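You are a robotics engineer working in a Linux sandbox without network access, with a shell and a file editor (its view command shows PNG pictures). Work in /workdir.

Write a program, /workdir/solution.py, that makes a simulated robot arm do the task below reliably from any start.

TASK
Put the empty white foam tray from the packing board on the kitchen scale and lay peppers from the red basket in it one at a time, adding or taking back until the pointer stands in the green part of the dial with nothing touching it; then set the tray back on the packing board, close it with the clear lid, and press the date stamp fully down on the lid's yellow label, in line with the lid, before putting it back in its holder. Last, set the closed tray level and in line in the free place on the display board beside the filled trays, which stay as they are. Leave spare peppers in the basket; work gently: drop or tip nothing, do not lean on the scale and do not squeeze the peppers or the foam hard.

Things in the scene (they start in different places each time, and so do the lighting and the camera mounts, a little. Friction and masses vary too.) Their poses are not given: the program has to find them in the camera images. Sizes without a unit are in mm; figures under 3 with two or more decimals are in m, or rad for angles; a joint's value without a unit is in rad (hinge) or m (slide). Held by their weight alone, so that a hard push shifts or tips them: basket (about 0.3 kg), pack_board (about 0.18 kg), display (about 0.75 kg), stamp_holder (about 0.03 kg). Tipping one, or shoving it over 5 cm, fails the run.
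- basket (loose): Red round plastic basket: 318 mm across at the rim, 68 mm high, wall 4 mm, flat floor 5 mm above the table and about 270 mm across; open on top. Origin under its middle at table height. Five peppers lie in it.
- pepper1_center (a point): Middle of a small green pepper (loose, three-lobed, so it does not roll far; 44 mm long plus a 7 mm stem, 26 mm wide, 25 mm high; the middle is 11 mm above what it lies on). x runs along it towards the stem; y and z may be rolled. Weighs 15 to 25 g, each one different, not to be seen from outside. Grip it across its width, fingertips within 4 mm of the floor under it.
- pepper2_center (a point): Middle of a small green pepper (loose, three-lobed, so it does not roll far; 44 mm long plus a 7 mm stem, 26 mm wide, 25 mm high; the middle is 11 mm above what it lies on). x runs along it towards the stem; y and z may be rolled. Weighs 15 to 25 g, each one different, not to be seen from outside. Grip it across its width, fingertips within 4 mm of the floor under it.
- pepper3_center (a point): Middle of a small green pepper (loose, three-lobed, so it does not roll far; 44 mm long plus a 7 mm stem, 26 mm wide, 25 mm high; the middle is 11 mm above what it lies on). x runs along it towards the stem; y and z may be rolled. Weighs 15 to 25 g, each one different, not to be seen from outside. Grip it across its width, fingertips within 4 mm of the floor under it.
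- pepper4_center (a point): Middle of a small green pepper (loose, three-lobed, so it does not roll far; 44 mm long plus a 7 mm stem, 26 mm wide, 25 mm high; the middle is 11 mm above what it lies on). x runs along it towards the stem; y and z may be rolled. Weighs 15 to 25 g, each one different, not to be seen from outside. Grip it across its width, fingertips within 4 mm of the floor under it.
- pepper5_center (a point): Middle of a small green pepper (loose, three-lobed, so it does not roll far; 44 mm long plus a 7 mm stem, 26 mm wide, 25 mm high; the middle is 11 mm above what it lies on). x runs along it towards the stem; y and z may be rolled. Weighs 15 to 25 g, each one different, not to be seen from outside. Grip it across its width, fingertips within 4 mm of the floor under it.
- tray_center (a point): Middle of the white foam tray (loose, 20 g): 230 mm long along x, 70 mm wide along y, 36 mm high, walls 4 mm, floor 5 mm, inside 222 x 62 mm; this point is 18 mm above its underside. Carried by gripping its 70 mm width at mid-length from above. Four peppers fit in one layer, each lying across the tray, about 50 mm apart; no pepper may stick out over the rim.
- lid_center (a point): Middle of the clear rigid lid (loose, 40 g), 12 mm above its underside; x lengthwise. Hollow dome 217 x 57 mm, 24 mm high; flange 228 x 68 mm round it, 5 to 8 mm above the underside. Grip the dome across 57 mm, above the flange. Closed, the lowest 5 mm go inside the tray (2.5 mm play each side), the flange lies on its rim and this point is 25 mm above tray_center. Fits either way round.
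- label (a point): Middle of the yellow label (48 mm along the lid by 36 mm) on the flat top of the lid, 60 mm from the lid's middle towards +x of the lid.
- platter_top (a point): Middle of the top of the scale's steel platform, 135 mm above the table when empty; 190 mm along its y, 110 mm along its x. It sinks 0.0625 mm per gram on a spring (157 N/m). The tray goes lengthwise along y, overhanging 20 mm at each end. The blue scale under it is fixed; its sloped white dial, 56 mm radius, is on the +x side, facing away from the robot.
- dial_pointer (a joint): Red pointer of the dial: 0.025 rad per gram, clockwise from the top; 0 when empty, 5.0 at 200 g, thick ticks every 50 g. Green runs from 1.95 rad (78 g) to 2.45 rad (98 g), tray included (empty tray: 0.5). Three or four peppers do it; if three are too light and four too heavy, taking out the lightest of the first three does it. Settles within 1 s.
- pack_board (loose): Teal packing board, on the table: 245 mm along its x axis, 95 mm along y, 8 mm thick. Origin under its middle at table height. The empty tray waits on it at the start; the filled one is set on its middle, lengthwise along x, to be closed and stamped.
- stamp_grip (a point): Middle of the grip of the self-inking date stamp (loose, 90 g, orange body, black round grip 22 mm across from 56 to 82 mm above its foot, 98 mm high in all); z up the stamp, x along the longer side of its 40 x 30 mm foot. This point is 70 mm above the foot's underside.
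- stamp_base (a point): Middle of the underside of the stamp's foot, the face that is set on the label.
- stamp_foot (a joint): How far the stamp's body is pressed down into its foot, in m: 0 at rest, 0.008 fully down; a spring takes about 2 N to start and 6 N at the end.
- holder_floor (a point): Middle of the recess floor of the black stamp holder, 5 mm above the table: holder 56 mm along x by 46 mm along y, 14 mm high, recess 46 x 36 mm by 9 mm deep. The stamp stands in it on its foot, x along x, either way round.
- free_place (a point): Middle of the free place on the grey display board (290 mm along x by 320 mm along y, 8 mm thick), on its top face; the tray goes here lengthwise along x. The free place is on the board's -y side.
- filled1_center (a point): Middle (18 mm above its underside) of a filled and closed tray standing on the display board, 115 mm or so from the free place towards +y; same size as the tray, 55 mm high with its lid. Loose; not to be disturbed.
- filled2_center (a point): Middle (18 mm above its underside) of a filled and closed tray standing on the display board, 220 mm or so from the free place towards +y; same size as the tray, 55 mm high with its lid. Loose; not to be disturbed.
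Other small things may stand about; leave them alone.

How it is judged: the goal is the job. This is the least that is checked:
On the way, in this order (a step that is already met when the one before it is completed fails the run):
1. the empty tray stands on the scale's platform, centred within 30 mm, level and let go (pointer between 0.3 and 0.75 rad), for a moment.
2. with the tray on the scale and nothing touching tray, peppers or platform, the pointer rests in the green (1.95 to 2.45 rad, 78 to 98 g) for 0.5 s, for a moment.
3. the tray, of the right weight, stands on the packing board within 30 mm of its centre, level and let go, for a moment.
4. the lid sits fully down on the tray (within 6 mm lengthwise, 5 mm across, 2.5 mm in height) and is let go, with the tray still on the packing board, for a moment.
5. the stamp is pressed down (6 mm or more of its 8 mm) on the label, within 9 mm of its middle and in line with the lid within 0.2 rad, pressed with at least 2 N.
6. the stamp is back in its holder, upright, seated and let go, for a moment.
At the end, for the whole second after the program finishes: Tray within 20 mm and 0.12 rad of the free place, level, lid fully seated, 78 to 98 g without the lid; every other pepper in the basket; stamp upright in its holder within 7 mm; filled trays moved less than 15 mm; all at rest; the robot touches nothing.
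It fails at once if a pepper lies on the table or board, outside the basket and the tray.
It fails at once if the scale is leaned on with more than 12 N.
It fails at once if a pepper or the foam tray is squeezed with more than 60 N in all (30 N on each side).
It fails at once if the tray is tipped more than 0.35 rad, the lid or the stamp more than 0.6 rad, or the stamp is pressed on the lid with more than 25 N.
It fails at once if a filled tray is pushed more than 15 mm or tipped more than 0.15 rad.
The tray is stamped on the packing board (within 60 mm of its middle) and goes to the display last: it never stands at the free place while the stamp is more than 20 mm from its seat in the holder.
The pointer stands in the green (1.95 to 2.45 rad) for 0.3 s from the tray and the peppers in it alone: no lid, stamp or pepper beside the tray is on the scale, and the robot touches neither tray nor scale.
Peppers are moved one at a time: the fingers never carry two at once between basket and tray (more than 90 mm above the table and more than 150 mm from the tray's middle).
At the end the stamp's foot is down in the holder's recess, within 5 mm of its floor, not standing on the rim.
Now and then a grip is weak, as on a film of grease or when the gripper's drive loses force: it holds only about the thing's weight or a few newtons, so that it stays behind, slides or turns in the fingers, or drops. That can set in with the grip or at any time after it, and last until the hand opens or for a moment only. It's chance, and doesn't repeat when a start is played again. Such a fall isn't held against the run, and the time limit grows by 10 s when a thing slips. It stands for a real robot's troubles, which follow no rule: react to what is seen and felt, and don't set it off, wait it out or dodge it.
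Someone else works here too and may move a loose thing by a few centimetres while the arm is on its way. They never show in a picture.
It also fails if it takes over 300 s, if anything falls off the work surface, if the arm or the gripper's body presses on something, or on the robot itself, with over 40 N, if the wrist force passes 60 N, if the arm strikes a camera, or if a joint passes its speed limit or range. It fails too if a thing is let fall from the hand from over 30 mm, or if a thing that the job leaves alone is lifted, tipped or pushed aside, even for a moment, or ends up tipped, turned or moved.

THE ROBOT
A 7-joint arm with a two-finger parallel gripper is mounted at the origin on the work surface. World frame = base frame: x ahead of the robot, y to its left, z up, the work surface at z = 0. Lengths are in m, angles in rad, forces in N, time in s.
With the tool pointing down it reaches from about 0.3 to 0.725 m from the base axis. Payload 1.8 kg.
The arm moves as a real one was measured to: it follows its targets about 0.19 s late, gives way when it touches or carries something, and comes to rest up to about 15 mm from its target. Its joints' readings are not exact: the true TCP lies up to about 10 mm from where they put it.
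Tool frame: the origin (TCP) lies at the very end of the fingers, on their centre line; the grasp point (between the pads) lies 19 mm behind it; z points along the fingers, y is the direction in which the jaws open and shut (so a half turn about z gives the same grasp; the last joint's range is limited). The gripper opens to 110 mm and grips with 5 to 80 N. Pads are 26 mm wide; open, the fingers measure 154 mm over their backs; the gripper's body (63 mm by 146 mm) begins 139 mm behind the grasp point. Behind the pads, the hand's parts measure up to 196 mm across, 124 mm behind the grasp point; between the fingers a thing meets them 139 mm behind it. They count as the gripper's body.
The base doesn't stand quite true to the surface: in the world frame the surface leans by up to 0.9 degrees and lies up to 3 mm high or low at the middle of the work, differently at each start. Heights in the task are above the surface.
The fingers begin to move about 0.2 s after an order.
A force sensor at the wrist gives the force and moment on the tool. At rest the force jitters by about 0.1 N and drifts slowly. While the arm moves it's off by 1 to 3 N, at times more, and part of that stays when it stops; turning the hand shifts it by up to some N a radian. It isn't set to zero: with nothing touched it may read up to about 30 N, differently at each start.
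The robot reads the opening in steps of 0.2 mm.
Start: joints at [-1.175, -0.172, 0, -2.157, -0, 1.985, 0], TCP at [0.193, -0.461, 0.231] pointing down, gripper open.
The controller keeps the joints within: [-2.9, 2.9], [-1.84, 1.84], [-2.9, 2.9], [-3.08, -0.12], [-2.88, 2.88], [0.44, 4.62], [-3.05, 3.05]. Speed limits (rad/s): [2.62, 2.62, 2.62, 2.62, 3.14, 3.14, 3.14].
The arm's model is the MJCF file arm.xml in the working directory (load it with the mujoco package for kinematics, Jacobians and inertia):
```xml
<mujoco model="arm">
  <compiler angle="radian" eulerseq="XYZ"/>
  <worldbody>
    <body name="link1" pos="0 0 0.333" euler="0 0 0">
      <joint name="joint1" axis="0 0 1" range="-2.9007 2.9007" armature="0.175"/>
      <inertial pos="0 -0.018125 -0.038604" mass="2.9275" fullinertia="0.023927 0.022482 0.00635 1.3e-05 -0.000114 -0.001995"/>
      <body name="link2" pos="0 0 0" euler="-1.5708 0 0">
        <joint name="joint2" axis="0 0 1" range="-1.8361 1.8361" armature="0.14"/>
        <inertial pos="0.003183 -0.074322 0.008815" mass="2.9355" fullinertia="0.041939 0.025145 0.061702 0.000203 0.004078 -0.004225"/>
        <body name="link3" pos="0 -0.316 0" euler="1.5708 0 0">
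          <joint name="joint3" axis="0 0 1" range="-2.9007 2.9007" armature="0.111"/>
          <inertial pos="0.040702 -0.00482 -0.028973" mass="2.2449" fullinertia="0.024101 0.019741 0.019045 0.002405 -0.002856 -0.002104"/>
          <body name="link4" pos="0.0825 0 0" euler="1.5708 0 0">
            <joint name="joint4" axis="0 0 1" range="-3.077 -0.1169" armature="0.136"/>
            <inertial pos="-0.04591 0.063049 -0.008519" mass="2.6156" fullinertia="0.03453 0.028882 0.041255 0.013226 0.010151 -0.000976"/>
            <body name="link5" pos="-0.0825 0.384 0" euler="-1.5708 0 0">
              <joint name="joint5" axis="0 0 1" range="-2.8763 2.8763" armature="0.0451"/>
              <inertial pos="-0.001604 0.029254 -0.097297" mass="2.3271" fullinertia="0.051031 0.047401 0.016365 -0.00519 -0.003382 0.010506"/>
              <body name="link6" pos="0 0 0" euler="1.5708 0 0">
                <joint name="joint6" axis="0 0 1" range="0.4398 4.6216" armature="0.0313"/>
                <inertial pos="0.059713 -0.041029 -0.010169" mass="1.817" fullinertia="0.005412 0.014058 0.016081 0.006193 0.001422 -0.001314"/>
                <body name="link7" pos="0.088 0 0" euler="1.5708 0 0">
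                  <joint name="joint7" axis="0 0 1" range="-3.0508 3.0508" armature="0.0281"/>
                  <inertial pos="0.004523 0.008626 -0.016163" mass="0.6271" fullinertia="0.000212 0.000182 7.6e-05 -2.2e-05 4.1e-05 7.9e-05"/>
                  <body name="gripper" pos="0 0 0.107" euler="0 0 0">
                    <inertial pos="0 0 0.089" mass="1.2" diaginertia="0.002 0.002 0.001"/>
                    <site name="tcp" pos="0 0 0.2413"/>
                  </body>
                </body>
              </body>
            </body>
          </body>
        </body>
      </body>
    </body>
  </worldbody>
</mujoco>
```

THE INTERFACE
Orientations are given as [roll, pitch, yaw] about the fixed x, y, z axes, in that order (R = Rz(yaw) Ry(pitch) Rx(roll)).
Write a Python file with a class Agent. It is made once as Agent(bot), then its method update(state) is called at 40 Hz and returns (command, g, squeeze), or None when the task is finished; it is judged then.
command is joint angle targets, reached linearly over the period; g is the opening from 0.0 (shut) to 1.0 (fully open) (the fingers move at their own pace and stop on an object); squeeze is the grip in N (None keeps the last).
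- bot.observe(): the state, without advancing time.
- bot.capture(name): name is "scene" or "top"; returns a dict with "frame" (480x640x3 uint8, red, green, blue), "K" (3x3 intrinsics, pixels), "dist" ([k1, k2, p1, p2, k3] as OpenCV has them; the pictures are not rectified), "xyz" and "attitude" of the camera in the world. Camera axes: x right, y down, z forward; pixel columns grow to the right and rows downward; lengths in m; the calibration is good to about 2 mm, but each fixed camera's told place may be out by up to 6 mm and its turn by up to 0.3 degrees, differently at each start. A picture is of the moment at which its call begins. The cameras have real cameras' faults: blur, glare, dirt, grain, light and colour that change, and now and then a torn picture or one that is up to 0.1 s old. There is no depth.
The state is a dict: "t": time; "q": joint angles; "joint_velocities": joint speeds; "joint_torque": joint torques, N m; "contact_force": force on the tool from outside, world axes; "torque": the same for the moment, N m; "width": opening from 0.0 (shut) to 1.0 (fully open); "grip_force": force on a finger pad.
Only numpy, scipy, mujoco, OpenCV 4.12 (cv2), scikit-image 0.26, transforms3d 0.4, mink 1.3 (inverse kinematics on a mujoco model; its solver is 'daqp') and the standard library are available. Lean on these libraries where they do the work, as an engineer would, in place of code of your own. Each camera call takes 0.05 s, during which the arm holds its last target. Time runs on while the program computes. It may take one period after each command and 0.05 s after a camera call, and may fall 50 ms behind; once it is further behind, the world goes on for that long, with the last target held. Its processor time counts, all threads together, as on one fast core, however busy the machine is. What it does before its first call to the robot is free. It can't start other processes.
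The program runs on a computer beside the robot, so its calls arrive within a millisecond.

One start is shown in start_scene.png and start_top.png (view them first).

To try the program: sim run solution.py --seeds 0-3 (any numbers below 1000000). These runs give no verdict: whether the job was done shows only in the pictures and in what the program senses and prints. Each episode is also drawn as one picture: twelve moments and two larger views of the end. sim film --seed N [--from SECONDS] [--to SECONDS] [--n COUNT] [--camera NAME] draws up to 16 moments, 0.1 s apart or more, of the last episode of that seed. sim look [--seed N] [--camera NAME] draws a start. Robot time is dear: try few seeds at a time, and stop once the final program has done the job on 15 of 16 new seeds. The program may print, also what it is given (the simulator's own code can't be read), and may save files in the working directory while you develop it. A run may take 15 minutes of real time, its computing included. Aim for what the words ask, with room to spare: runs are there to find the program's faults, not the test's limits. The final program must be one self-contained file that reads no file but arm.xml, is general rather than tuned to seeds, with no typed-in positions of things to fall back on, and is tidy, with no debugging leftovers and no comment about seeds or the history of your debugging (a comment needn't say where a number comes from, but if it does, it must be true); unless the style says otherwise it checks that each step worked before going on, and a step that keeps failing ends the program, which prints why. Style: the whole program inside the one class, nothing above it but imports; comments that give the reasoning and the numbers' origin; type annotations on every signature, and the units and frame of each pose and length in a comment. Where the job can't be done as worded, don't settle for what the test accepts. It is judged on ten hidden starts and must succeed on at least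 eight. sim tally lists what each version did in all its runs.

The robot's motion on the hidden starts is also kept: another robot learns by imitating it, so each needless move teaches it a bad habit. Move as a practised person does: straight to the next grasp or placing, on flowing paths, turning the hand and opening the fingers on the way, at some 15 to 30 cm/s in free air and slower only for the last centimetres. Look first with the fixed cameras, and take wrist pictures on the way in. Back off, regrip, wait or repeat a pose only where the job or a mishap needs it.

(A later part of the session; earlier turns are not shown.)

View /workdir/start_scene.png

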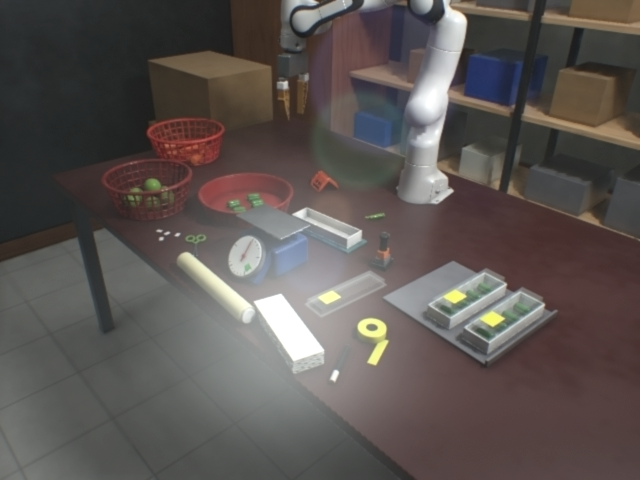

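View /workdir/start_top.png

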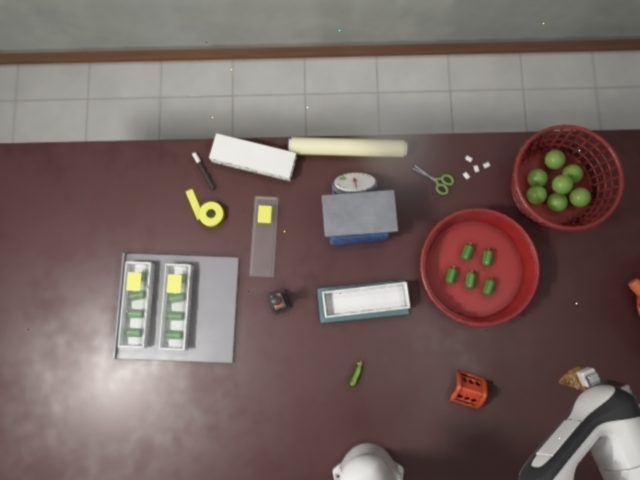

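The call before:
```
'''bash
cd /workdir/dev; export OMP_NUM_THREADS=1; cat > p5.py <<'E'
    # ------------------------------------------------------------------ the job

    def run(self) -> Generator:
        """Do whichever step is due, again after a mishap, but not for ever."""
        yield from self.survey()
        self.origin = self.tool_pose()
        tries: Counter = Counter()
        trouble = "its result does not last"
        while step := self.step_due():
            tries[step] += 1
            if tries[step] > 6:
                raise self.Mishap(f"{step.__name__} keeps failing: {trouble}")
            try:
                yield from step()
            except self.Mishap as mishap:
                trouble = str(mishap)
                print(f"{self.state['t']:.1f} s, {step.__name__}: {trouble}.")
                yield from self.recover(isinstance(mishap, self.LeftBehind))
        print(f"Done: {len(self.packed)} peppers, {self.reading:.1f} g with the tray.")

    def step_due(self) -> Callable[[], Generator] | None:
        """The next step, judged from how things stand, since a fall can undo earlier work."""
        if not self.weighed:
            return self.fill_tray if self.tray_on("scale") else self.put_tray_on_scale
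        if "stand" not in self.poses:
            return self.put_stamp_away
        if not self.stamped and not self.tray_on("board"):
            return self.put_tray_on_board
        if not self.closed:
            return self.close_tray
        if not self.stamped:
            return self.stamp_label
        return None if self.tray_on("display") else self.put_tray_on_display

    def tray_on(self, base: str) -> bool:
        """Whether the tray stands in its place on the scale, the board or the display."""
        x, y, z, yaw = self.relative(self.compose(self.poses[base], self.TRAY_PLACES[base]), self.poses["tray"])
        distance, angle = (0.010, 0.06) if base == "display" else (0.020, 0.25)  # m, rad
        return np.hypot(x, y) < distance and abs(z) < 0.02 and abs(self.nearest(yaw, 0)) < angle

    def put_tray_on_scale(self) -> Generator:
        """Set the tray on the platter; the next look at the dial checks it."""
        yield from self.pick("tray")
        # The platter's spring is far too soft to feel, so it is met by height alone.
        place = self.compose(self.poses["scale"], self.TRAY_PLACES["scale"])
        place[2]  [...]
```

```text
seed 2: ran (101.07 s, 7.27 s of it while the program computed)
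  peaks (forces smoothed over 0.04 s; joint_speed as a share of its limit): {'wrist_N': 5.18, 'joint_speed': 0.61}; upsets: ['lid was moved 19 mm at 5.0 s']
  printed:
    18.0 s, fill_tray: the grip on the pepper went weak.
    20.2 s, fill_tray: the fingers closed to 40 mm, not on the pepper.
      # 22.8 not in place: display
      # 22.8 not in place: basket
      # 22.8 not in place: lid
    54.3 s, stamp_label: the lid is not seated.
      # 54.7 weak stamp
      # 58.2 not in place: board
    67.5 s, stamp_label: the lid is not seated.
      # 67.8 weak stamp
      # 71.3 not in place: board
    74.8 s, stamp_label: the lid is not seated.
      # 77.8 not in place: board
    81.2 s, stamp_label: the lid is not seated.
    87.8 s, stamp_label: the lid is not seated.
    94.2 s, stamp_label: the lid is not seated.
    Giving up: stamp_label keeps failing: the lid is not seated.
      # touch -4.4, board -0.3, tray -0.8
      # ['22.8 fit label top+scene [-2.24 -1.44  4.73 -0.75] 0.59', '54.3 fit label top+scene [0. 0. 0. 0.] 0.0', '58.2 fit label top+scene [ 9.54  3.88  0.65 -1.49] 0.54', '58.2 fit label top+scene [-12.01   0.33  -9.     2.66] 0.59', '67.5 fit label top+scene [0. 0. 0. 0.] 0.0', '71.3 fit label top+scene [0.69 1.8  2.71 1.8 ] 0.95', '74.8 fit label top+scene [0. 0. 0. 0.] 0.0', '77.8 fit label top+scene [0.64 1.72 2.59 2.02] 0.94', '81.2 fit label top+scene [0. 0. 0. 0.] 0.0', '84.3 fit label top+scene [0.68 1.74 2.7  1.37] 0.95', '87.8 fit label top+scene [0. 0. 0. 0.] 0.0', '90.8 fit label top+scene [0.64 1.65 2.63 2.33] 0.95', '94.2 fit label top+scene [0. 0. 0. 0.] 0.0', '97.3 fit label top+scene [0.6  1.67 2.54 1.95] 0.95']
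seed 3: ran (74.17 s, 3.04 s of it while the program computed)
  peaks (forces smoothed over 0.04 s; joint_speed as a share of its limit): {'wrist_N': 9.3, 'joint_speed': 0.64}; upsets: ['lid was moved 25 mm at 4.4 s']
  printed:
      # 47.6 not in place: lid
    68.7 s, put_tray_on_display: the lid is not seated.
      # 71.1 not in place: tray
    Done: 3 peppers, 84.6 g with the tray.
      # touch 0.4, -1.4, board -1.8, tray 0.1, tray -1.3, holder -0.2, display 0.5
      # ['55.6 fit label top+scene [-0.76 -0.36  0.32  1.43] 0.79', '68.7 fit label top+scene [ 8.3  -0.91  3.3   4.86] 0.71', '71.1 fit label top+scene [0.25 0.95 1.11 0.21] 0.73']
seed 4: ran (163.71 s, 7.26 s of it while the program computed)
  peaks (forces smoothed over 0.04 s; joint_speed as a share of its limit): {'wrist_N': 5.23, 'joint_speed': 0.54}
  printed:
      # 4.4 not in place: tray
      # 4.7 not in place: tray
      # 4.7 not in place: tray
      # 5.4 not in place: tray
      # 5.4 not in place: tray
      # 6.0 not in place: tray
    7.0 s, put_tray_on_scale: the fingers closed to 0 mm, not on the tray.
      # 8.9 not in place: tray
      # 22.1 not in place: basket
      # 22.5 not in place: basket
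      # 56.3 not in place: tray
      # 56.7 not in place: tray
    59.3 s, close_tray: the hand bumped into something.
      # 59.7 weak lid
      # 64.9 not in place: board
      # 70.0 not in place: tray
      # 70.3 not in place: tray
      # 70.3 not in place: tray
      # 71.0 not in place: tray
      # 71.0 not in place: tray
      # 71.6 not in place: tray
    75.3 s, close_tray: the hand bumped into something.
      # 75.7 weak lid
      # 85.9 not in place: tray
      # 86.3 not in place: tray
      # 86.3 not in place: tray
      # 86.9 not in place: tray
      # 86.9 not in place: tray
      # 87.6 not in place: tray
    100.6 s, close_tray: the lid does not go into the tray.
      # 101.0 weak lid
      # 106.3 not in place: tray
      # 111.4 not in place: tray
      # 111.8 not in place: tray
      # 111.8 not in place: tray
      # 112.4 not in place: tray
      # 112.4 not in place: tray
      # 113.1 not in place: tray
      # 113.1 not in place: tray
      # 113.7 not in place: tray
    113.7 s, close_tray: the tray cannot be seen to stand still.
      # 114.3 weak lid
      # 119.6 not in place: tray
      # 124.7 not in place: tray
      # 125.0 not in place: tray
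      # 125.0 not in place: tray
      # 125.7 not in place: tray
      # 125.7 not in place: tray
      # 126.3 not in place: tray
    130.4 s, close_tray: the hand bumped into something.
      # 130.8 weak lid
      # 141.1 not in place: tray
      # 141.4 not in place: tray
    152.9 s, close_tray: the lid does not go into the tray.
      # 153.2 weak lid
    Giving up: close_tray keeps failing: the lid does not go into the tray.
      # touch 0.2, -0.3, board -1.4, tray 4.6, 4.4, tray 4.7, 4.5, 4.6, tray 4.7, 4.4, 4.6, 4.6, 4.5, 4.7, 4.6, 4.6, 4.5, tray 4.4, 4.3, 4.7, tray 4.7, 4.5, 4.6, 4.6, 4.6, 4.5, 2.3, 4.7, 4.6
      # []
seed 5: ran (80.67 s, 3.37 s of it while the program computed)
  peaks (forces smoothed over 0.04 s; joint_speed as a share of its limit): {'wrist_N': 10.54, 'joint_speed': 0.64}
  printed:
    5.4 s, put_tray_on_scale: the grip on the tray went weak.
      # 5.7 weak tray
    7.6 s, put_tray_on_scale: the hand bumped into something.
      # 51.6 weak tray
    75.3 s, put_tray_on_display: the lid is not seated.
    Done: 3 peppers, 80.8 g with the tray.
      # touch -3.0, -1.7, board -6.6, tray -0.1, tray -2.0, holder -0.1, display 0.3
      # ['62.0 fit label top+scene [ 1.51 -0.4   0.13 -1.29] 0.93', '75.3 fit label top+scene [-6.38 -3.97 -3.67  0.64] 0.47', '77.6 fit label top+scene [0.56 0.58 2.25 0.96] 0.66']
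seed 2 drawn, picture: /workdir/pics/film_32_2.png
seed 3 drawn, picture: /workdir/pics/film_32_3.png
seed 4 drawn, picture: /workdir/pics/film_32_4.png
seed 5 drawn, picture: /workdir/pics/film_32_5.png
4 run


real	4m45.761s
user	0m0.078s
sys	0m0.038s
```

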